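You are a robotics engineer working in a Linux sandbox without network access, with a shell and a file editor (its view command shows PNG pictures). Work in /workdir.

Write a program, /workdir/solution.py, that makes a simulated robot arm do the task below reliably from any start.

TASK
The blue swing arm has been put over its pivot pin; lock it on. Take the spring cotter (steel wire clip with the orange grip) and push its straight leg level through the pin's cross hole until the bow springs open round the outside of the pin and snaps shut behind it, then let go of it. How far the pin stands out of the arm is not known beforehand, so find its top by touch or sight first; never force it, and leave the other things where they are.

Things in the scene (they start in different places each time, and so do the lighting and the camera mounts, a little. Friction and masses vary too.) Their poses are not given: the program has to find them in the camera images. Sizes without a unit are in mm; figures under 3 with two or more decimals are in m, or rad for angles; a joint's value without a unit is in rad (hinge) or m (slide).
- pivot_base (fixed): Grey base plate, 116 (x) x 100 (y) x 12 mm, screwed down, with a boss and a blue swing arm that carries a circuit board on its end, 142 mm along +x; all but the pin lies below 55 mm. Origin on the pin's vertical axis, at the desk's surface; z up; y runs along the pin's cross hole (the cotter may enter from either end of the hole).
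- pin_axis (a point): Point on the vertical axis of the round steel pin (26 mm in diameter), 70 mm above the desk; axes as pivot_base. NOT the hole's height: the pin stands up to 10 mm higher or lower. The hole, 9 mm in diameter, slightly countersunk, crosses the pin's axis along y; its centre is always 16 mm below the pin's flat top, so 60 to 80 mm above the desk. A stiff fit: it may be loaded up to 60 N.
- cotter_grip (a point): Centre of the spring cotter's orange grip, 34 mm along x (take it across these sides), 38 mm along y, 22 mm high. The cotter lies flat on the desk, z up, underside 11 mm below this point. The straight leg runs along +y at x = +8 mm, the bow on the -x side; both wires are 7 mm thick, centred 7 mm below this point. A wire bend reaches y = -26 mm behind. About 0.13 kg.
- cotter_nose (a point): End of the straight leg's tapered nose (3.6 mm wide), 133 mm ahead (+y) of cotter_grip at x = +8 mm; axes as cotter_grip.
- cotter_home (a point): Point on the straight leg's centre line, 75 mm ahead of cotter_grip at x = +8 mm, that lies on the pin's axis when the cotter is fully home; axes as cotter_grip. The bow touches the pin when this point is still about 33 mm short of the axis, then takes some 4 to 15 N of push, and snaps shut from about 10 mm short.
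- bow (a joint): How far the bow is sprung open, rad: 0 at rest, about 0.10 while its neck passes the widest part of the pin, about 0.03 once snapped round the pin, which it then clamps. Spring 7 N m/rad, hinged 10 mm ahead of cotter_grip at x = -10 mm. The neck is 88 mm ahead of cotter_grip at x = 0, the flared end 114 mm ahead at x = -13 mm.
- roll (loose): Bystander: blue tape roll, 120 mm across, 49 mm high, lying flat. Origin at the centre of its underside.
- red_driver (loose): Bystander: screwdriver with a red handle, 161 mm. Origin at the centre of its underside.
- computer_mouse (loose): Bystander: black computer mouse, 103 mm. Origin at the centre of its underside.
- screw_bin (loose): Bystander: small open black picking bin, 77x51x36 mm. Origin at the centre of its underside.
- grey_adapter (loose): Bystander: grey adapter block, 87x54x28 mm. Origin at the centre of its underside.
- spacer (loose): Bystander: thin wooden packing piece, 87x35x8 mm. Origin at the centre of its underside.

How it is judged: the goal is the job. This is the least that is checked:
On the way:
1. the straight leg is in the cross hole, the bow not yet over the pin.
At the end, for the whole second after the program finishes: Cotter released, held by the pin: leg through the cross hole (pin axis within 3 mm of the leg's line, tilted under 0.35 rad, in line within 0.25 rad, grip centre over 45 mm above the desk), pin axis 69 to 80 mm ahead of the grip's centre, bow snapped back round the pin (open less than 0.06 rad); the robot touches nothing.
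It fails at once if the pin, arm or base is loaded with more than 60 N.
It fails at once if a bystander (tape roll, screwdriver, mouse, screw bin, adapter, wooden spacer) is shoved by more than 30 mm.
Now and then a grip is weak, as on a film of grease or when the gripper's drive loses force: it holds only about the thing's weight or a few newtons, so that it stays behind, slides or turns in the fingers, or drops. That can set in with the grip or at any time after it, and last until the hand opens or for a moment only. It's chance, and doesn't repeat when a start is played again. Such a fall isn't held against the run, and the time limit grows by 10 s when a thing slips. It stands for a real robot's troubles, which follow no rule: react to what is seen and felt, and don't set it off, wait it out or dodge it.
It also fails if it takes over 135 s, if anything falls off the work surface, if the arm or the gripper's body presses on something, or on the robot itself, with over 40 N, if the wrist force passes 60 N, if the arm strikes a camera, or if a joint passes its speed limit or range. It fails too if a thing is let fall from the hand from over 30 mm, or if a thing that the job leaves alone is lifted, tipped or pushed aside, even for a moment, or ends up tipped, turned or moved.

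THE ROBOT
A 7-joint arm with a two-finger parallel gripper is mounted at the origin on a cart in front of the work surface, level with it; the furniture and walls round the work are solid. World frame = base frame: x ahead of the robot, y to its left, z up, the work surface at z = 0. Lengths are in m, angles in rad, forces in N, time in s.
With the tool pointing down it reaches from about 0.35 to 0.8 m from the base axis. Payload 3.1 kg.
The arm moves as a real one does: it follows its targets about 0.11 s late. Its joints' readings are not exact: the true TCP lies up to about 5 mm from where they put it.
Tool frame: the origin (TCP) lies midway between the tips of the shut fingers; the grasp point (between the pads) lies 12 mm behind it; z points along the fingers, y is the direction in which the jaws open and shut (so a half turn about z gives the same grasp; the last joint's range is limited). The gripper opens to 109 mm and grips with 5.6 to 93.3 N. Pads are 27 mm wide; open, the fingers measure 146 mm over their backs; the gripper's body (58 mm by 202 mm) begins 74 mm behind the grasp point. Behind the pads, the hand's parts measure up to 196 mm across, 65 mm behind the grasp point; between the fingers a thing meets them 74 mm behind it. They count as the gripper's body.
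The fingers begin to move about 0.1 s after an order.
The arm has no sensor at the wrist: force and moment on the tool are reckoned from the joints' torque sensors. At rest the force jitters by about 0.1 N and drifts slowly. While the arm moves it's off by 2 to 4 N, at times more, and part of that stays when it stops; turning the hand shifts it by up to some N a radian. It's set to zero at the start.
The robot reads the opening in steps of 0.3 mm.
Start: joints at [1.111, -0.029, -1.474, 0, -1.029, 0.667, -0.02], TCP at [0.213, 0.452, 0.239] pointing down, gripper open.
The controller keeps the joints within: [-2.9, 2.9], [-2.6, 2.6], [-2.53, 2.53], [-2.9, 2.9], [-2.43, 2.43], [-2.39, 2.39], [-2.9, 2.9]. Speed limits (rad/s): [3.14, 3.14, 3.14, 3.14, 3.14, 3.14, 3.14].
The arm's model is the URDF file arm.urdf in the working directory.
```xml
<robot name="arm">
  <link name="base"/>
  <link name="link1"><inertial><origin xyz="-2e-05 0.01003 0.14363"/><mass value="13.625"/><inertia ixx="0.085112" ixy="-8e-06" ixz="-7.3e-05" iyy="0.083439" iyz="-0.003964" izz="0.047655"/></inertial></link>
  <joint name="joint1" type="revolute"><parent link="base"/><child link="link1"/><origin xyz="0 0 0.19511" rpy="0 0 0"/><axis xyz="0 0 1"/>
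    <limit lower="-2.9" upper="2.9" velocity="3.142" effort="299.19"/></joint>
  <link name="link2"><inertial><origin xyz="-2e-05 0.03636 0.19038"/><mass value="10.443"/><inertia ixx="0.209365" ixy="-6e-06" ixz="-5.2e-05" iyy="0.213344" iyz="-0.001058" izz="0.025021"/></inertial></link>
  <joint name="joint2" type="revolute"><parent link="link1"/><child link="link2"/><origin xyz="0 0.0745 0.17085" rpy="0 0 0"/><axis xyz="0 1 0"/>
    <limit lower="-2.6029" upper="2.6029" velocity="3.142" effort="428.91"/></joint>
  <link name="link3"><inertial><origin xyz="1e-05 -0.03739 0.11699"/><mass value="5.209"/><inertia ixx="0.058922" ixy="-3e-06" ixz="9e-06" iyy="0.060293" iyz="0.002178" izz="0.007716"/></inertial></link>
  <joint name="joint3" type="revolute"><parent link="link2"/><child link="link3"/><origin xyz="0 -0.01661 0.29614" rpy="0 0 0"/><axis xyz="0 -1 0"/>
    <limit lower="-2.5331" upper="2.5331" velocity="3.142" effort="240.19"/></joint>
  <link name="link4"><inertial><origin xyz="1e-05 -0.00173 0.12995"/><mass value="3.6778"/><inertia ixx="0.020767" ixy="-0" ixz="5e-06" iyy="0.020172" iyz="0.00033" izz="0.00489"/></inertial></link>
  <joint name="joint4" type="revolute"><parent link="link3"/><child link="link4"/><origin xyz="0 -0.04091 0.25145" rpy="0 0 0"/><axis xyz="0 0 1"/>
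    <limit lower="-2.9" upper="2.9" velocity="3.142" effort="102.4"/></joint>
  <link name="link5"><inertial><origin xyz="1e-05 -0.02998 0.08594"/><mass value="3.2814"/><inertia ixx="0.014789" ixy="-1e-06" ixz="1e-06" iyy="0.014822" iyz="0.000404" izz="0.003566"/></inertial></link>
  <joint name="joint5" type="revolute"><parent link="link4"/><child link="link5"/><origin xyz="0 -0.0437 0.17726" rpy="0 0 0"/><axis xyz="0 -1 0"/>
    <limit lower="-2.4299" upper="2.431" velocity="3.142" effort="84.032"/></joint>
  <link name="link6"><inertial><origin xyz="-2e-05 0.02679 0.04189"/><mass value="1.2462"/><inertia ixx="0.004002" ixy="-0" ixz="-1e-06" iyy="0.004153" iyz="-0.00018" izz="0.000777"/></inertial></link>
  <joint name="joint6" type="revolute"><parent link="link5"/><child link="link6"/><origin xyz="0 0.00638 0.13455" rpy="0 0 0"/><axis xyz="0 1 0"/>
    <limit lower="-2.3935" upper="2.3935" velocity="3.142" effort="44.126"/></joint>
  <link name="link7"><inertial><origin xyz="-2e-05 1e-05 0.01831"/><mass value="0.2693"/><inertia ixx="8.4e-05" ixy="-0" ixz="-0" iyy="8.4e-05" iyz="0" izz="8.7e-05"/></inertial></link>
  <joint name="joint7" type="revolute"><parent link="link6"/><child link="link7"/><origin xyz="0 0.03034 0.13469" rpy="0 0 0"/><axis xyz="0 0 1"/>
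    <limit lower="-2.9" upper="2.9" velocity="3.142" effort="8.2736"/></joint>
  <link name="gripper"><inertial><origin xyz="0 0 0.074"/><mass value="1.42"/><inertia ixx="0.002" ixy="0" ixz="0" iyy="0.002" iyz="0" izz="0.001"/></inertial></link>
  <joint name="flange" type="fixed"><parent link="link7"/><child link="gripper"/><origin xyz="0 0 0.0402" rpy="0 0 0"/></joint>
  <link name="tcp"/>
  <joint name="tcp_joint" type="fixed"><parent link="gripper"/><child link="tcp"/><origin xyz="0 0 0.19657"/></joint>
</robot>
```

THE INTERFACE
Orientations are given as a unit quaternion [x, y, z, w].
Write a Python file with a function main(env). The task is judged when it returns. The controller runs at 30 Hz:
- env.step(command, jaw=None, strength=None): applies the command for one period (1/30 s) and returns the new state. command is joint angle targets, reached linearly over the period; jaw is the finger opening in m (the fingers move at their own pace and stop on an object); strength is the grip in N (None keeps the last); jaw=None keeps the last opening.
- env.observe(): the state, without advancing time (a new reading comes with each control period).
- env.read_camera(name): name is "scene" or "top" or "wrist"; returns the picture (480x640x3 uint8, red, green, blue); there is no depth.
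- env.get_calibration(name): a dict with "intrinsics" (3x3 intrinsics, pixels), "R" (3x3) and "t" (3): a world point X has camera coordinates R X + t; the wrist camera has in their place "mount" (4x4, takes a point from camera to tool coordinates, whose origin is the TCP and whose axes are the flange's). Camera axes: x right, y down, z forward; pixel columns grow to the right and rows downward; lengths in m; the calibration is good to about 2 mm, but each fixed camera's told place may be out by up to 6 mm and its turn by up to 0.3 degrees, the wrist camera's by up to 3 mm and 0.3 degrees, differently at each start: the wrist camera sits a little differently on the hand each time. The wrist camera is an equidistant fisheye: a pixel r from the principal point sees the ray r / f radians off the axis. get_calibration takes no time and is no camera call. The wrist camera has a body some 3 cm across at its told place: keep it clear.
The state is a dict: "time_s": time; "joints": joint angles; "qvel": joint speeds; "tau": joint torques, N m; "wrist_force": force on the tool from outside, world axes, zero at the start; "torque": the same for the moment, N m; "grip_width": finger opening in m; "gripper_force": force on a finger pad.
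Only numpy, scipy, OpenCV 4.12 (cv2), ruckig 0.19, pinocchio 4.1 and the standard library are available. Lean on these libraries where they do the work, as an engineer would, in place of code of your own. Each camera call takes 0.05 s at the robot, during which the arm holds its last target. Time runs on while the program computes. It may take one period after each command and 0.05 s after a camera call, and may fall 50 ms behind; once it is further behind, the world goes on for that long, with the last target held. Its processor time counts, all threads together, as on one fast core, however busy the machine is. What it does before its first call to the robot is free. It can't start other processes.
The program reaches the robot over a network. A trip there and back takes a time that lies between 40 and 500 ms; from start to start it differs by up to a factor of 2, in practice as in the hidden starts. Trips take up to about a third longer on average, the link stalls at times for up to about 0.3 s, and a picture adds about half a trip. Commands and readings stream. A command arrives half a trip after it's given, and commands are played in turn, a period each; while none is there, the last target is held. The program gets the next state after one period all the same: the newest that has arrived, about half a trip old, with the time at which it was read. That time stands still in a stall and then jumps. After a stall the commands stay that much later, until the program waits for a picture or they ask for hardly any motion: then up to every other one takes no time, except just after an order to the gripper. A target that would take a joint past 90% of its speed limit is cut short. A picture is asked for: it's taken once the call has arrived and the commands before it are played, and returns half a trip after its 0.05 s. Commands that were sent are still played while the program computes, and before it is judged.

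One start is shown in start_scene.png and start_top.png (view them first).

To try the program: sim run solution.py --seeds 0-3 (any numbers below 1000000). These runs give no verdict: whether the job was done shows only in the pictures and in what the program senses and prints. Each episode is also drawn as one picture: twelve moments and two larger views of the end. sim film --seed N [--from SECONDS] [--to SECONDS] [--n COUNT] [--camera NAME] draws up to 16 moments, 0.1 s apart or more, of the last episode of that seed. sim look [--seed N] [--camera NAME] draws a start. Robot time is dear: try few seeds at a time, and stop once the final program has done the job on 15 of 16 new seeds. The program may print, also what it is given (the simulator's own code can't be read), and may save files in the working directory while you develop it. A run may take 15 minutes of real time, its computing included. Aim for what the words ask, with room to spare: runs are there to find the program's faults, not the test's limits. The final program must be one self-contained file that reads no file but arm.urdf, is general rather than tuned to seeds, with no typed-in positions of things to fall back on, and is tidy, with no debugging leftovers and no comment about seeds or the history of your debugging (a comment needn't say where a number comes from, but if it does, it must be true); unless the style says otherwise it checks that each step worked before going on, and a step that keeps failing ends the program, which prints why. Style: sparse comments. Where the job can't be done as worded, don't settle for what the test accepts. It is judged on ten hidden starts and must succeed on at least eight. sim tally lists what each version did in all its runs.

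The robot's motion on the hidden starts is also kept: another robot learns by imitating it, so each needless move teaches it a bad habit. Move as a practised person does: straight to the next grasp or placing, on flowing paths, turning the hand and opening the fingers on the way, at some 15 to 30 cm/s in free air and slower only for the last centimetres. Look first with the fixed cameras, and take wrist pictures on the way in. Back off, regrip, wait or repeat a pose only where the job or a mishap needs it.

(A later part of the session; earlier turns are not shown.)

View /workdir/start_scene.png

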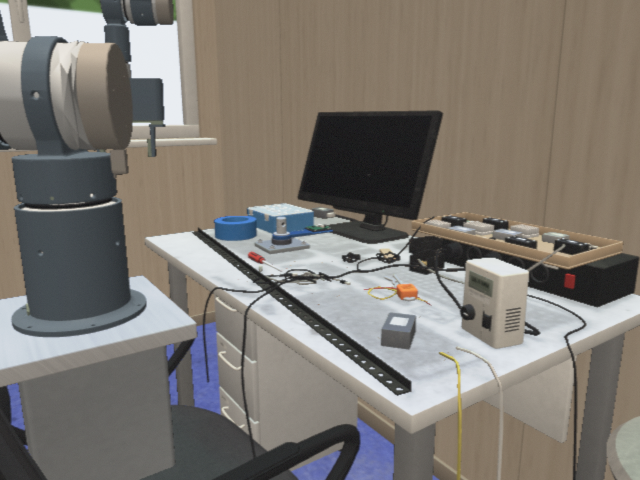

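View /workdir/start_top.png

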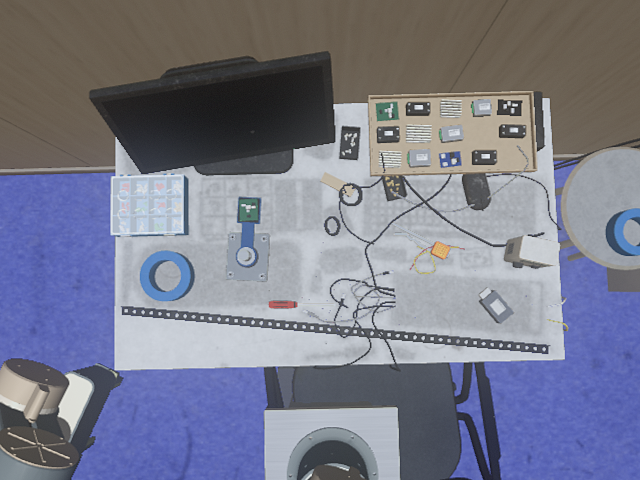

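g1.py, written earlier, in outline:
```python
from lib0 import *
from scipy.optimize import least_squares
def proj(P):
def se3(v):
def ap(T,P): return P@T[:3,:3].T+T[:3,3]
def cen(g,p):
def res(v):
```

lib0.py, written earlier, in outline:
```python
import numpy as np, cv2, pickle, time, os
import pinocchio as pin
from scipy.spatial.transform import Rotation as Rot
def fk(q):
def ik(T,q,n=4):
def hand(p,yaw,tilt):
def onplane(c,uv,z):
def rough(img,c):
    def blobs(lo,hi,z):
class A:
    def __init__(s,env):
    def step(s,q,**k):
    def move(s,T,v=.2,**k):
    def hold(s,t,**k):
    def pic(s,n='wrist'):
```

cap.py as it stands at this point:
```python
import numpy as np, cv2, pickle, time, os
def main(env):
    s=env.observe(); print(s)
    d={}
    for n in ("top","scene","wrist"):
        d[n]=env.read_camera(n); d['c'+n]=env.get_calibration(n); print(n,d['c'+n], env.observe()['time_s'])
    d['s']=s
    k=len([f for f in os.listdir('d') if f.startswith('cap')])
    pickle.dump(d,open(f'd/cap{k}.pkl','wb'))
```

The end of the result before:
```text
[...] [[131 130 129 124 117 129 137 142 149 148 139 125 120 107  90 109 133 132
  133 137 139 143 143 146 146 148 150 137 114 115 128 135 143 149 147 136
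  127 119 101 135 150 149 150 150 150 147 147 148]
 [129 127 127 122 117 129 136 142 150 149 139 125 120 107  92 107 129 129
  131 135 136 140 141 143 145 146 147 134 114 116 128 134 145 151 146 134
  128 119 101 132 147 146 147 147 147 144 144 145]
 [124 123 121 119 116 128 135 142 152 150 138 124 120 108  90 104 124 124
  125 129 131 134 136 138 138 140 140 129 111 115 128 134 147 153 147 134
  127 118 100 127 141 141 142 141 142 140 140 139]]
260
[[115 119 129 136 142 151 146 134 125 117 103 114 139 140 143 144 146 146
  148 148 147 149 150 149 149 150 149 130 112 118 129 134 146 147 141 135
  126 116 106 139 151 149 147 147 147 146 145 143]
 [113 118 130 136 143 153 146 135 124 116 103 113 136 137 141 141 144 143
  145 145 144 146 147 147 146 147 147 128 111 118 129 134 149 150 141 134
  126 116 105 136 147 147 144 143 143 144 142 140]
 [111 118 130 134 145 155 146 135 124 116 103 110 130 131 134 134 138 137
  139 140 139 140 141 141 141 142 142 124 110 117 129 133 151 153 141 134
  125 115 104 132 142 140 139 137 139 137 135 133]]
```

```bash
cd /workdir; cat > g2.py <<'E'
from g1 import *
import g1
L=d['log']
t0=d['pics'][1][3]['time_s']
for q,s in L:
    if t0<s['time_s']<t0+3.2: print(round(s['time_s'],3),q[:2].round(4),s['joints'][:2].round(4),s['wrist_force'].round(1))
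for i,p in enumerate(d['pics']): g1.TT[i]=fk(p[2])
s=least_squares(res,[.525,.12,.018,-.35,.046,.038,0,0,0,0,0,0],x_scale=.001);print(s.x.round(4));print((s.fun*.2).round(2))
E
python3 g2.py
```

```text
5.167 [-0.2139 -0.1151] [-0.2145 -0.1152] [-2.   0.9  0.7]
5.2 [-0.2102 -0.1141] [-0.2145 -0.1152] [-2.   1.1  0.6]
5.233 [-0.2014 -0.1118] [-0.2145 -0.1152] [-1.9  1.   0.8]
5.267 [-0.1862 -0.1075] [-0.2145 -0.1152] [-1.9  1.   0.7]
5.3 [-0.1645 -0.1009] [-0.2145 -0.1152] [-1.9  1.2  0.6]
5.333 [-0.1368 -0.0915] [-0.2145 -0.1152] [-2.   1.   0.7]
5.367 [-0.1041 -0.0791] [-0.2145 -0.1152] [-1.8  1.1  0.7]
5.4 [-0.0682 -0.0636] [-0.2145 -0.1152] [-2.   1.2  0.6]
5.433 [-0.0308 -0.0454] [-0.2145 -0.1152] [-1.9  1.1  0.6]
5.467 [ 0.0059 -0.0252] [-0.2145 -0.1152] [-1.9  1.1  0.7]
5.5 [ 0.0401 -0.0042] [-0.2145 -0.1152] [-2.   1.1  0.5]
5.533 [0.0701 0.0162] [-0.2145 -0.1152] [-1.9  1.   0.5]
5.567 [0.095  0.0345] [-0.2145 -0.1152] [-2.   1.   0.7]
5.6 [0.1141 0.0496] [-0.2145 -0.1152] [-2.   0.9  0.6]
5.633 [0.1271 0.0604] [-0.2145 -0.1152] [-2.   1.1  0.7]
5.667 [0.1347 0.0669] [-0.2145 -0.1151] [-1.9  1.2  0.9]
5.7 [0.1379 0.0696] [-0.2134 -0.1147] [-2.   1.1  1.1]
5.733 [0.1384 0.0701] [-0.2094 -0.1135] [-1.1  0.   2.6]
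5.767 [0.1384 0.0701] [-0.2009 -0.1111] [-2.  -0.2  2.1]
5.8 [0.1384 0.0701] [-0.1877 -0.1073] [-2.   0.5  1.8]
5.833 [0.1384 0.0701] [-0.1698 -0.1018] [-1.8  1.1  1.8]
5.867 [0.1384 0.0701] [-0.1465 -0.0939] [-0.9  0.1  2.8]
5.9 [0.1384 0.0701] [-0.1178 -0.0831] [-1.6 -2.   2.5]
5.933 [0.1384 0.0701] [-0.0846 -0.0694] [-1.3 -1.2  1.7]
5.967 [0.1384 0.0701] [-0.049  -0.0528] [-0.9 -1.2  2.2]
6.0 [0.1384 0.0701] [-0.0128 -0.0338] [-0.1  1.2  1. ]
6.033 [0.1384 0.0701] [ 0.0222 -0.0135] [-0.7  1.8  0.2]
6.067 [0.1384 0.0701] [0.0542 0.0072] [-0.5  2.4 -0.5]
6.1 [0.1384 0.0701] [0.0818 0.0267] [-0.9  3.5 -2.2]
6.133 [0.1384 0.0701] [0.1041 0.0439] [-1.3  1.9 -3. ]
6.883 [0.1382 0.0699] [0.1367 0.069 ] [-0.9  1.4 -1. ]
6.917 [0.1369 0.0691] [0.1369 0.069 ] [-1.   1.4 -0.7]
6.95 [0.1336 0.0669] [0.1372 0.069 ] [-1.   1.3 -0.6]
6.983 [0.1275 0.063 ] [0.1374 0.0689] [-1.1  1.3 -0.7]
7.017 [0.1182 0.0572] [0.1376 0.069 ] [-1.1  1.2 -0.9]
7.05 [0.1052 0.0493] [0.1377 0.069 ] [-1.1  1.  -0.9]
7.083 [0.0882 0.0395] [0.1379 0.069 ] [-1.   1.2 -1. ]
7.117 [0.067  0.0281] [0.138  0.0691] [-1.1  1.3 -0.8]
7.15 [0.0415 0.0156] [0.1381 0.0693] [-1.2  1.2 -0.7]
7.183 [0.0119 0.0025] [0.1382 0.0694] [-1.1  1.5 -0.7]
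7.217 [-0.0217 -0.0105] [0.1382 0.0696] [-1.1  1.4 -0.9]
7.25 [-0.0588 -0.0225] [0.1382 0.0697] [-0.9  1.3 -1. ]
7.283 [-0.099 -0.033] [0.1383 0.0698] [-0.6  1.4 -0.8]
7.317 [-0.1414 -0.0413] [0.1383 0.0699] [-0.8  1.2 -0.9]
7.35 [-0.1852 -0.0467] [0.1383 0.0699] [-0.8  1.4 -0.8]
7.383 [-0.2294 -0.0489] [0.1383 0.0699] [-0.6  1.1 -0.8]
7.417 [-0.2731 -0.0478] [0.1382 0.0698] [-0.7  0.9 -0.7]
7.45 [-0.3152 -0.0434] [0.1373 0.0692] [-0.1  0.7 -0.8]
7.483 [-0.3548 -0.0362] [0.1343 0.0675] [ 0.1  1.3 -0.7]
7.517 [-0.3913 -0.0266] [0.1286 0.0642] [ 0.2  2.2 -0.5]
7.55 [-0.4241 -0.0154] [0.1195 0.0587] [ 0.4  3.2 -0.5]
7.583 [-0.453  -0.0034] [0.1075 0.0515] [ 0.5  2.3 -0.7]
7.617 [-0.4776  0.0086] [0.0926 0.0428] [ 0.5  2.1 -0.3]
7.65 [-0.4981  0.02  ] [0.0741 0.0325] [ 0.9  2.7 -0. ]
7.683 [-0.5144  0.03  ] [0.0512 0.0207] [0.4 3.5 0.4]
7.717 [-0.5269  0.0382] [0.0236 0.0079] [0.8 3.2 0. ]
7.75 [-0.5358  0.0444] [-0.0083 -0.005 ] [0.5 2.8 0.2]
7.783 [-0.5415  0.0485] [-0.0438 -0.0176] [0.3 3.7 0.2]
7.817 [-0.5447  0.0508] [-0.0826 -0.0289] [-0.1  1.5  1.2]
7.85 [-0.5459  0.0517] [-0.124  -0.0383] [0.2 1.7 2. ]
7.883 [-0.5461  0.0519] [-0.1671 -0.045 ] [-0.6  1.3  2.6]
7.917 [-0.5461  0.0519] [-0.211  -0.0488] [0.1 1.9 1.9]
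7.95 [-0.5461  0.0519] [-0.2548 -0.0493] [-1.4  0.6  2. ]
7.983 [-0.5461  0.0519] [-0.2975 -0.0467] [-1.3 -0.3  2.4]
8.017 [-0.5461  0.0519] [-0.3382 -0.0415] [-2.1  0.2  2.7]
8.05 [-0.5461  0.0519] [-0.3761 -0.0334] [-0.4  0.8  2.5]
8.083 [-0.5461  0.0519] [-0.4107 -0.0231] [-0.3  0.6  2.7]
8.117 [-0.5461  0.0519] [-0.4415 -0.0115] [-0.8 -0.4  2.7]
8.15 [-0.5461  0.0519] [-0.4682  0.0008] [-1.3 -0.4  2.6]
8.183 [-0.5461  0.0519] [-0.4906  0.0128] [-1.4 -0.8  2.4]
8.217 [-0.5461  0.0519] [-0.509   0.0238] [-2.2 -0.8  2.8]
8.25 [-0.5461  0.0519] [-0.5232  0.0332] [-2.6 -1.7  3.1]
8.283 [-0.5461  0.0519] [-0.5338  0.0406] [-2.5 -1.1  3.3]
[ 0.5348  0.1143  0.0219 -0.385   0.0449  0.038   0.      0.0028 -0.002
  0.0043  0.0032 -0.0009]
[-0.78 -0.17 -0.59 -0.11 -0.7  -0.29 -0.67 -0.22  0.15 -0.07 -0.04  0.21
  0.04  0.32  0.39  0.04 -0.34  0.08  0.18  0.27  0.32  0.02 -0.26 -0.14
 -0.85 -0.31 -0.95 -0.17 -0.97  0.11 -0.71 -0.08  1.45  0.06  2.51  0.12
  1.73  0.28  0.    0.28 -0.2   0.17  0.13 -0.03]
```

```bash
cd /workdir; cat > g3.py <<'E'
from g1 import *
s=least_squares(res,[.525,.12,.018,-.35,.046,.038,0,0,0,0,0,0],x_scale=.001)
MC=MO@se3(s.x[6:12])
def rect(i,W,z,xr,yr,sc=6):
    x,y=np.meshgrid(np.arange(xr[0]*sc,xr[1]*sc)/sc,np.arange(yr[1]*sc,yr[0]*sc,-1)/sc)
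    u=proj(ap(inv(TT[i]@MC)@W,np.stack([x,y,x*0+z],-1)/1000)).astype(np.float32)
    im=cv2.convertScaleAbs(cv2.remap(d['pics'][i][1][...,::-1],u,None,cv2.INTER_CUBIC),alpha=1.4)
    for a in range(-200,200,10):
        if xr[0]<a<xr[1]: im[::4,(a-xr[0])*sc]=(0,0,255) if a else (255,0,0)
        if yr[0]<a<yr[1]: im[(yr[1]-a)*sc,::4]=(0,0,255) if a else (255,0,0)
    return im
if __name__=='__main__':
    W=se3([.5455,-.1855,0.003,0,0,.205])
    cv2.imwrite('d/a.png',np.hstack([rect(i,W,z,(-35,35),(-35,145),7) for i,z in((6,4),(7,4),(8,4),(8,22))]))
    I=[p[1][...,::-1] for p in d['pics']]
    def z(i,x,y): return cv2.convertScaleAbs(cv2.resize(I[i][y:y+110,x:x+80],None,fx=8,fy=8,interpolation=cv2.INTER_NEAREST),alpha=1.5)
    cv2.imwrite('d/w.png',np.hstack([z(3,272,180),z(4,275,10),z(5,272,85)]))
E
python3 g3.py
```

View /workdir/d/a.png

View /workdir/d/w.png

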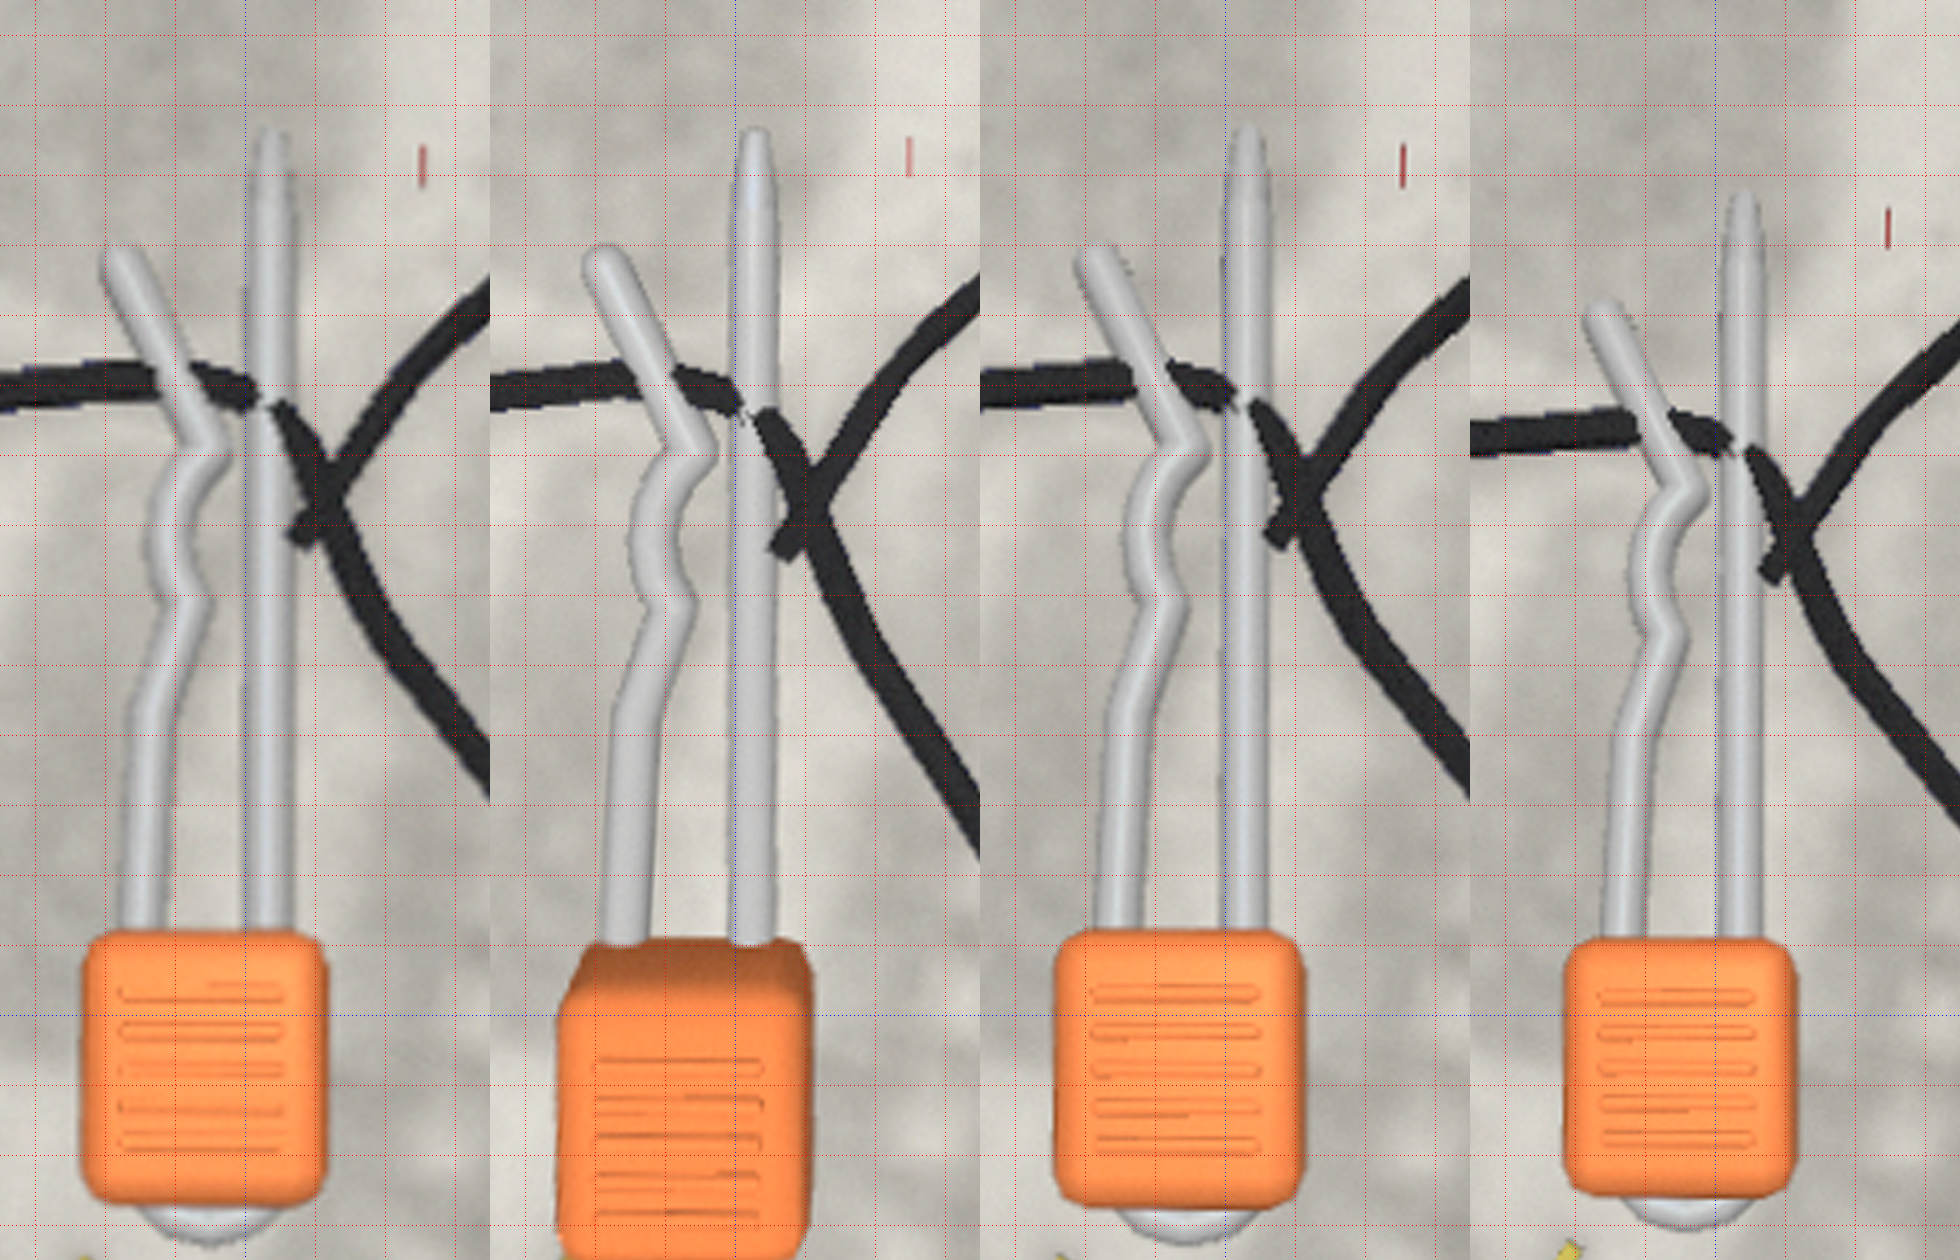

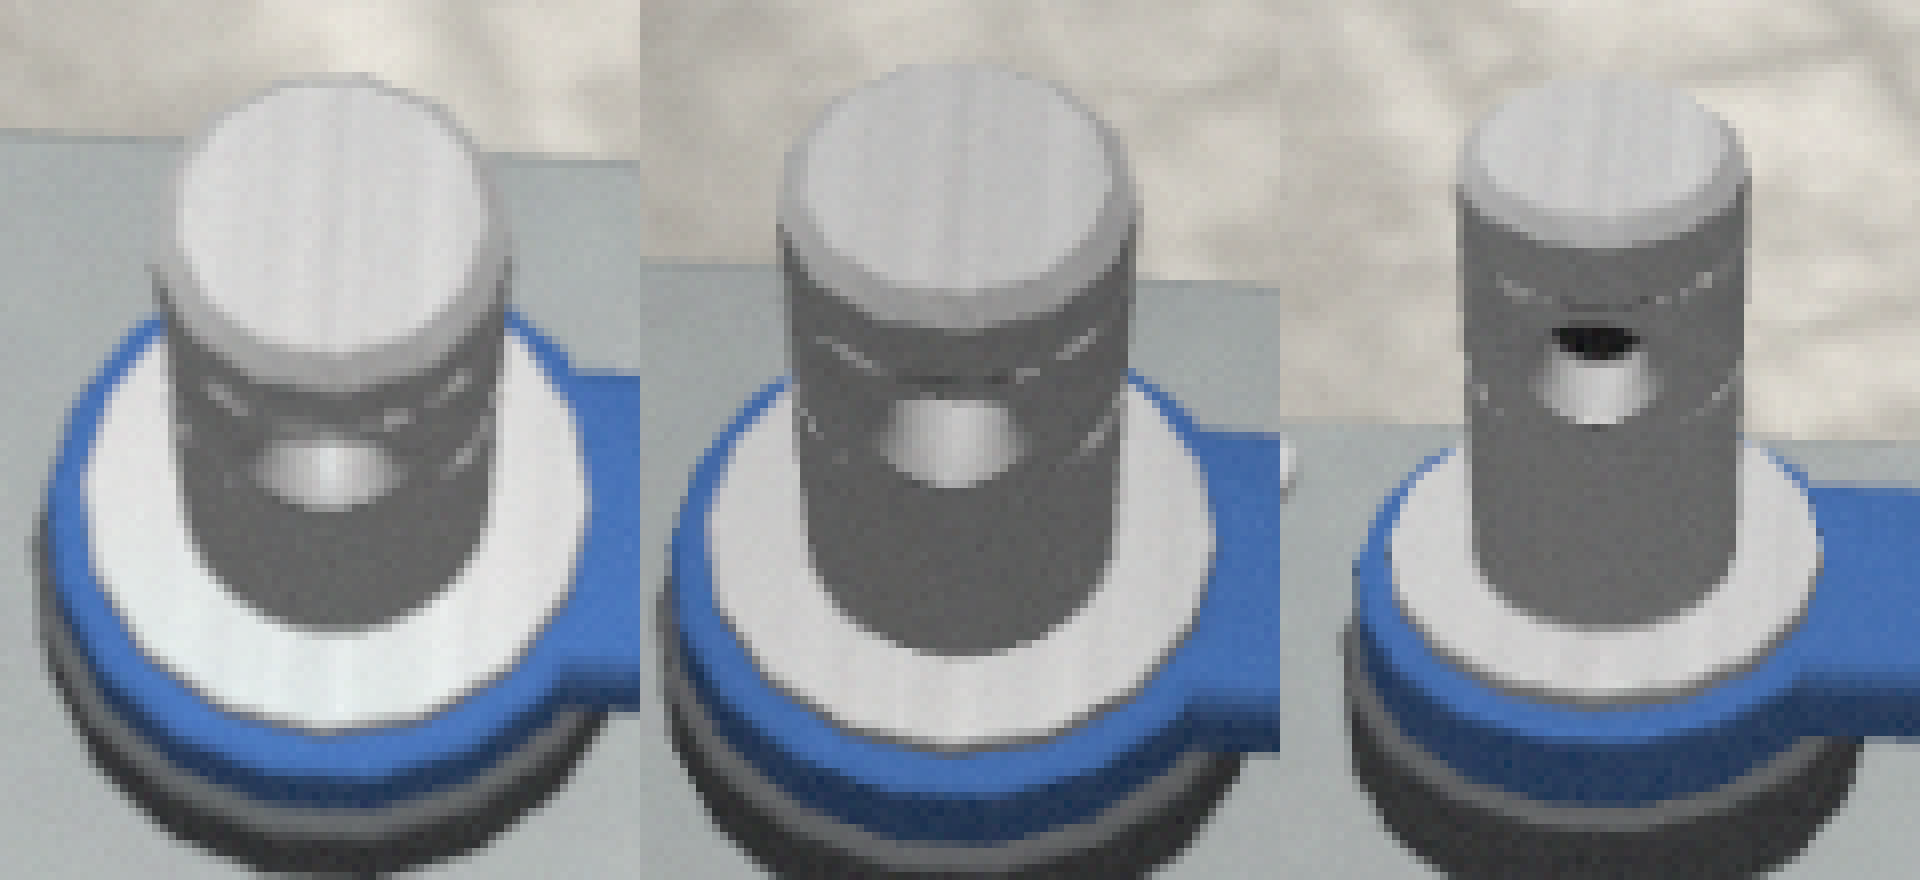

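```bash
cd /workdir; cat > p1_head.py <<'E'
"""Lock the swing arm: pick up the spring cotter and push it through the pivot pin."""
from collections import namedtuple

import cv2
import numpy as np
import pinocchio as pin
from numpy.linalg import inv, norm
from ruckig import InputParameter, Ruckig, Trajectory
from scipy.interpolate import BPoly
from scipy.optimize import least_squares

cv2.setNumThreads(1)

MM = 1e-3
DT = 1 / 30
X, Y, Z = np.eye(3)

# Cotter, in the frame of its grip.
GRIP_HALF = np.array([17, 19, 11]) * MM
GRIP_ROUNDING = 4 * MM
WIRE_R = 3.5 * MM
NOSE = np.array([8, 133, -7]) * MM
HOME = np.array([8, 75, -7]) * MM
HINGE = np.array([-10, 10, -7]) * MM
BOW = np.array([[-10, 21, -7], [-8.8, 51, -7], [-3, 65.5, -7], [-6, 73, -7],
                [-5.7, 80, -7], [0, 88, -7], [-13, 114, -7]]) * MM

# Pivot, in the frame of its base.
PIN_R = 13 * MM
HOLE_Z = 70 * MM
HOLE_BELOW_TOP = 16 * MM
CHAMFER = 2 * MM
SCREWS = np.array([[x, y, 20] for x in (-45, 45) for y in (-38, 38)]) * MM
SOCKET_R = 2.8 * MM
WASHER_R, WASHER_Z = 22 * MM, 44 * MM
BOARD = np.array([115, 0, 48]) * MM


class Failure(Exception):
    pass


def pose(position=(0, 0, 0), turn=(0, 0, 0)):
    T = np.eye(4)
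    T[:3, :3] = pin.exp3(np.array(turn, float))
    T[:3, 3] = position
    return T


def place(T, points):
    return points @ T[:3, :3].T + T[:3, 3]


def heading(T):
    return np.arctan2(T[1, 0], T[0, 0])


def unit(v):
    return v / norm(v, axis=-1, keepdims=True)

E
cat > p2_vis.py <<'E'

# ---------------------------------------------------------------- seeing

LUMA, ORANGE = 0, 1
Edges = namedtuple("Edges", "at along out flex channel part")
Fit = namedtuple("Fit", "pose flex seen")


class View:
    """A picture with the pose and lens of its camera."""

    def __init__(self, image, intrinsics, camera, fisheye):
        self.focal, self.centre = intrinsics[0, 0], intrinsics[:2, 2]
        self.camera, self.from_world, self.fisheye = camera, inv(camera), fisheye
        self.hsv = cv2.cvtColor(image, cv2.COLOR_RGB2HSV)
        rgb = image.astype(np.float32)
        rgb *= 140 / np.percentile(rgb[120:360:4, 160:480:4], 70)
        red, green, blue = cv2.split(rgb)
        self.luma = (red + green + blue) / 3
        self.orange, self.blue = red - blue, blue - red

    def project(self, points):
        p = place(self.from_world, points)
        r = np.maximum(np.hypot(p[..., 0], p[..., 1]), 1e-9)
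        scale = np.arctan2(r, p[..., 2]) / r if self.fisheye else 1 / p[..., 2]
        return self.centre + self.focal * scale[..., None] * p[..., :2]

    def on_level(self, pixel, height):
        xy = (np.asarray(pixel) - self.centre) / self.focal
        r = norm(xy) + 1e-9
        ray = self.camera[:3, :3] @ np.append(xy, r / np.tan(r) if self.fisheye else 1)
        return self.camera[:3, 3] + ray * (height - self.camera[2, 3]) / ray[2]

    @staticmethod
    def read(plane, pixels):
        grid = pixels.astype(np.float32).reshape(len(pixels), -1, 2)
        values = cv2.remap(plane, grid, None, cv2.INTER_LINEAR, borderMode=cv2.BORDER_REPLICATE)
        return values.reshape(pixels.shape[:-1])

    def blobs(self, low, high, height):
        """Patches of one colour as (centre, area) on a level plane."""
        mask = cv2.morphologyEx(cv2.inRange(self.hsv, low, high), cv2.MORPH_OPEN, np.ones((3, 3)))
        found = []
        for outline in cv2.findContours(mask, cv2.RETR_EXTERNAL, cv2.CHAIN_APPROX_SIMPLE)[0]:
            if cv2.contourArea(outline) > 40:
                hull = np.float32([self.on_level(p, height)[:2] for p in cv2.convexHull(outline)[:, 0]])
                m = cv2.moments(hull / MM)
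                centre = np.array([m["m10"] / m["m00"] * MM, m["m01"] / m["m00"] * MM, height])
                found.append((centre, m["m00"] * MM ** 2))
        return found


def edges(at, along, out, part, channel=LUMA, flex=0.0):
    """Model edge points; `out` points to the brighter side, `flex` is their motion per unit of flex."""
    vectors = [np.broadcast_to(v, at.shape) for v in (at, along, out, flex)]
    return Edges(*vectors, np.full(len(at), channel), np.full(len(at), part))


def join(pieces):
    return Edges(*(np.concatenate(field) for field in zip(*pieces)))


def outline(a, b, radius, eye, spacing=2 * MM):
    """Points, direction and outward normals of a cylinder's two visible borders."""
    n = max(1, int(norm(b - a) / spacing))
    axis = a + (np.arange(n)[:, None] + 0.5) / n * (b - a)
    side = unit(np.cross(b - a, eye - a))
    normals = np.repeat([side, -side], n, axis=0)
    return np.tile(axis, (2, 1)) + radius * normals, unit(b - a), normals


def arc(centre, radius, angles):
    radial = np.c_[np.cos(angles), np.sin(angles), 0 * angles]
    return centre + radius * radial, np.cross(Z, radial), radial


def cotter_edges(eye, bow_angle):
    pieces = [edges(*outline(NOSE - 112 * MM * Y, NOSE - 12 * MM * Y, WIRE_R, eye), "leg")]
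    bow = place(pose(HINGE, bow_angle * Z), BOW - HINGE)
    for a, b in zip(bow, bow[1:]):
        trim = unit(b - a) * 1.5 * MM
        at, along, out = outline(a + trim, b - trim, WIRE_R, eye, 1.2 * MM)
        pieces.append(edges(at, along, out, "bow", flex=np.cross(Z, at - HINGE)))
    core = GRIP_HALF - GRIP_ROUNDING
    for axis in (0, 1):
        for signs in ((1, 1), (1, -1), (-1, 1), (-1, -1)):
            corner = np.insert(signs, axis, 0)
            half = np.eye(3)[axis] * core
            at, along, out = outline(corner * core - half, corner * core + half, GRIP_ROUNDING, eye, 1.5 * MM)
            shown = (out * corner >= -1e-6).all(axis=1)
            pieces.append(edges(at[shown], along, -out[shown], "grip", ORANGE))
    return join(pieces)


def pin_top_edges(eye, rise):
    near = np.arctan2(eye[1], eye[0]) + np.linspace(-1.2, 1.2, 24)
    top = HOLE_Z + HOLE_BELOW_TOP + rise
    rims = (arc(top * Z, PIN_R - CHAMFER, near), arc((top - CHAMFER) * Z, PIN_R, near))
    return join([edges(at, along, -out, "top", flex=Z) for at, along, out in rims])


def pivot_edges(eye, rise):
    near = np.arctan2(eye[1], eye[0]) + np.linspace(-1, 1, 24)
    ring = np.linspace(0, 2 * np.pi, 16, endpoint=False)
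    at, along, out = arc(WASHER_Z * Z, WASHER_R, 1.7 * near - 0.7 * near.mean())
    pieces = [pin_top_edges(eye, rise), edges(at, along, -out, "washer"),
              edges(*arc(WASHER_Z * Z, PIN_R, near), "washer")]
    return join(pieces + [edges(*arc(screw, SOCKET_R, ring), "screws") for screw in SCREWS])


def slopes(view, T, model, offsets):
    """Pixel, image normal and the brightness slope at offsets along it, for each edge point."""
    pixel, ahead, beside = (view.project(place(T, model.at + 1e-4 * d)) for d in (0, model.along, model.out))
    normal = unit(ahead - pixel)[:, ::-1] * (1, -1)
    normal *= np.sign(np.sum(normal * (beside - pixel), axis=1))[:, None]
    line = pixel[:, None] + normal[:, None] * offsets[:, None]
    slope = np.zeros(line.shape[:2])
    for channel, plane in ((LUMA, view.luma), (ORANGE, view.orange)):
        rows = model.channel == channel
        if rows.any():
            step = 0.75 * normal[rows, None]
            slope[rows] = view.read(plane, line[rows] + step) - view.read(plane, line[rows] - step)
    return pixel, normal, slope


def match(view, T, model, reach):
    """The image edge next to each model point, as a normal, a distance along it and a weight."""
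    offsets = np.arange(-reach, reach + 0.1, 0.25)
    pixel, normal, slope = slopes(view, T, model, offsets)
    best = np.argmax(slope * (1 - 0.4 * (offsets / reach) ** 2), axis=1)
    peak = slope[np.arange(len(best)), best]
    crest = np.clip(slope - 0.6 * peak[:, None], 0, None) * (abs(offsets - offsets[best, None]) <= 1)
    shift = crest @ offsets / (crest.sum(axis=1) + 1e-9)
    weight = np.clip((peak - 5) / 12, 0, 1) * (abs(offsets[best]) < reach - 0.1)
    return normal, np.sum(normal * pixel, axis=1) + shift, weight


def fit(view, shape, start, flex, spread, reaches, keep=None):
    """Refine a pose and one shape value (flex) on image edges; `spread` is the prior's deviation."""
    v = np.zeros(7)
    for reach in reaches:
        T = start @ pose(v[:3], v[3:6])
        model = shape(place(inv(T), view.camera[:3, 3]), flex + v[6])
        if keep:
            model = Edges(*(field[keep(model)] for field in model))
        normal, distance, weight = match(view, T, model, reach)
        rest = model.at - v[6] * model.flex

        def misses(v):
            pixel = view.project(place(start @ pose(v[:3], v[3:6]), rest + v[6] * model.flex))
            return np.sum(normal * pixel, axis=1) - distance

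        def residuals(v):
            e = misses(v) / (0.25 * reach)
            return np.r_[0.7 * weight * np.sign(e) * np.sqrt(np.log1p(e * e)), v / spread]

        v = least_squares(residuals, v, x_scale=spread, ftol=1e-3, max_nfev=8).x
    good = (weight > 0.2) & (abs(misses(v)) < 0.8)
    seen = {str(part): good[model.part == part].mean() for part in np.unique(model.part)}
    return Fit(start @ pose(v[:3], v[3:6]), flex + v[6], seen)


def wire_score(view, poses):
    """How much the picture looks like the cotter's wires, light with dark borders, for each pose."""
    bow = np.c_[np.interp(np.arange(24, 114, 4) * MM, BOW[:, 1], BOW[:, 0]), np.arange(24, 114, 4) * MM]
    leg = np.c_[np.full(25, NOSE[0]), np.linspace(24, 124, 25) * MM]
    spine = np.c_[np.r_[leg, bow], np.full(len(leg) + len(bow), NOSE[2])]
    points = (spine[:, None] + np.outer([-5.5, -3, 0, 3, 5.5], X) * MM).reshape(-1, 3)
    world = points @ poses[:, :3, :3].transpose(0, 2, 1) + poses[:, None, :3, 3]
    a, b, c, d, e = view.read(view.luma, view.project(world)).reshape(len(poses), -1, 5).transpose(2, 0, 1)
    return (np.clip(np.minimum(c - b, c - d), -8, 15) + np.clip(np.minimum(a - b, e - d), -8, 8)).mean(axis=1)


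def spot_cotter(view):
    """Rough pose of the cotter lying on the desk, or None."""
    best, best_score = None, -np.inf
    for centre, area in view.blobs((5, 130, 110), (24, 255, 255), 0.018):
        if not (6e-4 < area < 26e-4 and 0.3 < norm(centre[:2]) < 0.8):
            continue
        centre[2] = GRIP_HALF[2]
        turned = np.array([pose(centre, yaw * Z) for yaw in np.arange(-np.pi, np.pi, 0.025)])
        poses = np.concatenate([turned @ pose(dx * MM * X) for dx in (-1.5, 0, 1.5)])
        score = wire_score(view, poses)
        if score.max() > best_score:
            best, best_score = poses[score.argmax()], score.max()
    return best


def spot_pivot(view):
    """Rough pose of the pivot from its green board, blue arm and bare washer, or None."""
    ring = np.linspace(0, 2 * np.pi, 24, endpoint=False)
    arm = np.array([[x, y, 0] for x in range(32, 85, 6) for y in (-10, 0, 10, -21, 21)]) * MM
    points = np.r_[arc(0, WASHER_R + 2 * MM, ring)[0], arc(0, WASHER_R - 5 * MM, ring)[0], arm] + WASHER_Z * Z
    sign = np.r_[np.ones(24), -np.ones(24), np.where(abs(arm[:, 1]) < 0.015, 1, -1)]
    blue = np.clip(view.blue, 0, 60)

    def best_of(poses):
        poses = np.array(poses)
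        world = points @ poses[:, :3, :3].transpose(0, 2, 1) + poses[:, None, :3, 3]
        score = view.read(blue, view.project(world)) @ sign / np.sum(sign > 0)
        return score.max(), poses[score.argmax()]

    found = []
    for centre, area in view.blobs((55, 80, 40), (92, 255, 255), BOARD[2]):
        if 8e-4 < area < 40e-4 and norm(centre[:2]) < 0.9:
            T = best_of([pose(centre, yaw * Z) @ pose(-BOARD) for yaw in np.arange(-np.pi, np.pi, 0.03)])[1]
            steps = np.arange(-4, 5)
            found.append(best_of([T @ pose((x * MM, y * MM, 0), a * Z)
                                  for x in 1.5 * steps for y in steps for a in 0.02 * steps[2:-2]]))
    score, T = max(found, key=lambda f: f[0], default=(0, None))
    return T if score > 20 else None


def fit_lying_cotter(view):
    rough = spot_cotter(view)
    if rough is None:
        return None
    spread = np.array([0.005, 0.005, 0.005, 0.006, 0.006, 0.05, 1e-4])
    found = fit(view, cotter_edges, rough, 0, spread, (5, 3, 2, 1.5))
    return found if min(found.seen.values()) > 0.35 else None


def search_pivot(view, guess):
    """Shift a rough pivot pose onto the four dark screw sockets, then find the pin's height."""
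    dark = cv2.GaussianBlur(view.luma, (0, 0), 5) - cv2.GaussianBlur(view.luma, (0, 0), 2)
    dark = np.clip(dark, -10, 30)
    steps = np.arange(-20, 20.1, 1) * MM
    shifts = np.stack(np.meshgrid(steps, steps, 0), axis=-1).reshape(-1, 1, 3)
    trials = []
    for yaw in np.arange(-0.08, 0.081, 0.02):
        for dz in (-4 * MM, 0, 4 * MM):
            T = guess @ pose(dz * Z, yaw * Z)
            score = view.read(dark, view.project(place(T, SCREWS + shifts))).sum(axis=1)
            trials.append((score.max(), T @ pose(shifts[score.argmax(), 0])))
    T = max(trials, key=lambda t: t[0])[1]
    spread = np.array([0.005, 0.005, 0.005, 0.006, 0.006, 0.03, 1e-3])
    T = fit(view, pivot_edges, T, 0, spread, (3, 2), keep=lambda m: m.part != "top").pose
    eye = place(inv(T), view.camera[:3, 3])
    rises = np.arange(-12, 12.1, 0.5) * MM
    slope = slopes(view, T, join([pin_top_edges(eye, rise) for rise in rises]), np.zeros(1))[2]
    score = np.sqrt(np.clip(slope, 0, 40)).reshape(len(rises), -1).mean(axis=1)
    return T, rises[score.argmax()]

E
cat > dbg.py <<'E'
import pickle,time
exec(open('p1_head.py').read()+open('p2_vis.py').read())
from lib0 import fk
def mkview(d,i):
    n,im,qc,st=d['pics'][i][:4];c=d['cal'][n]
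    if n=='wrist': v=View(im,c['intrinsics'],fk(st['joints'])@c['mount'],True)
    else:
        T=np.eye(4);T[:3,:3]=c['R'];T[:3,3]=c['t'];v=View(im,c['intrinsics'],inv(T),False)
    v.im=im;return v
def show(T): return np.r_[T[:3,3]*1e3,np.degrees(pin.rpy.matrixToRpy(T[:3,:3]))].round(2)
def overlay(v,items,box=(200,0,240,400),s=4):
    x,y,w,h=box;im=cv2.convertScaleAbs(cv2.resize(v.im[y:y+h,x:x+w,::-1],None,fx=s,fy=s,interpolation=cv2.INTER_CUBIC),alpha=1.3)
    for shape,f in items:
        m=shape(place(inv(f[0]),v.camera[:3,3]),f[1])
        for p in v.project(place(f[0],m.at)): cv2.circle(im,tuple(np.round(((p-(x,y)+.5)*s-.5)).astype(int)),1,(0,0,255),-1)
    return im
np.set_printoptions(suppress=True,linewidth=200)
E
cat > t1.py <<'E'
exec(open('dbg.py').read())
for k in range(8):
    c=pickle.load(open(f'd/cap{k}.pkl','rb'));d=dict(pics=[('top',c['top'],0,0)],cal={'top':c['ctop']})
    t=time.process_time();v=mkview(d,0);a=spot_cotter(v);b=spot_pivot(v);print(show(a),wire_score(v,a[None]),show(b),time.process_time()-t)
d=pickle.load(open('d/e1.pkl','rb'));P=spot_pivot(mkview(d,0));O=[]
for i in (6,7,8):
    v=mkview(d,i);t=time.process_time();f=fit_lying_cotter(v);print(show(f.pose),f.seen,time.process_time()-t);O.append(overlay(v,[(cotter_edges,f)],(230,100,110,280)))
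cv2.imwrite('d/a.png',np.hstack(O));O=[]
for i in (1,2,3,4,5):
    v=mkview(d,i);t=time.process_time();T,r=search_pivot(v,P);f=fit(v,pivot_edges,T,r,np.array([5,5,5,6,6,30,3])*1e-3,(2,1.5));print(show(f.pose),r,f.flex,f.seen,time.process_time()-t)
    c=v.project(place(f.pose,.04*Z)).astype(int);O.append(overlay(v,[(pivot_edges,f)],(c[0]-90,max(0,c[1]-85),180,170)))
cv2.imwrite('d/w.png',np.vstack([np.hstack(O[1:3]),np.hstack(O[3:5])]))
E
python3 t1.py
```

View /workdir/d/a.png

View /workdir/d/w.png

```text
[ 547.16 -188.47   11.      0.     -0.     11.94] [11.050542] [531.33 124.81   0.     0.     0.   -24.16] 0.050417308999999966
[ 495.67 -234.13   11.      0.      0.     -8.11] [4.8275504] [516.07 199.38   0.     0.    -0.    18.82] 0.04629813599999988
[ 480.02 -247.52   11.      0.      0.    -23.87] [12.638535] [495.09 107.     0.     0.    -0.     5.07] 0.028924901999999975
[ 518.97 -243.14   11.      0.      0.    -23.87] [2.1167548] [540.73 149.39   0.     0.     0.   -18.43] 0.03283881500000008
[ 529.38 -208.3    11.      0.      0.    -31.03] [7.6091123] [509.09 122.03   0.     0.     0.   -14.42] 0.030362143000000064
Traceback (most recent call last):
  File "/workdir/t1.py", line 4, in <module>
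    t=time.process_time();v=mkview(d,0);a=spot_cotter(v);b=spot_pivot(v);print(show(a),wire_score(v,a[None]),show(b),time.process_time()-t)
                                                                               ~~~~^^^
  File "<string>", line 10, in show
TypeError: 'NoneType' object is not subscriptable
```

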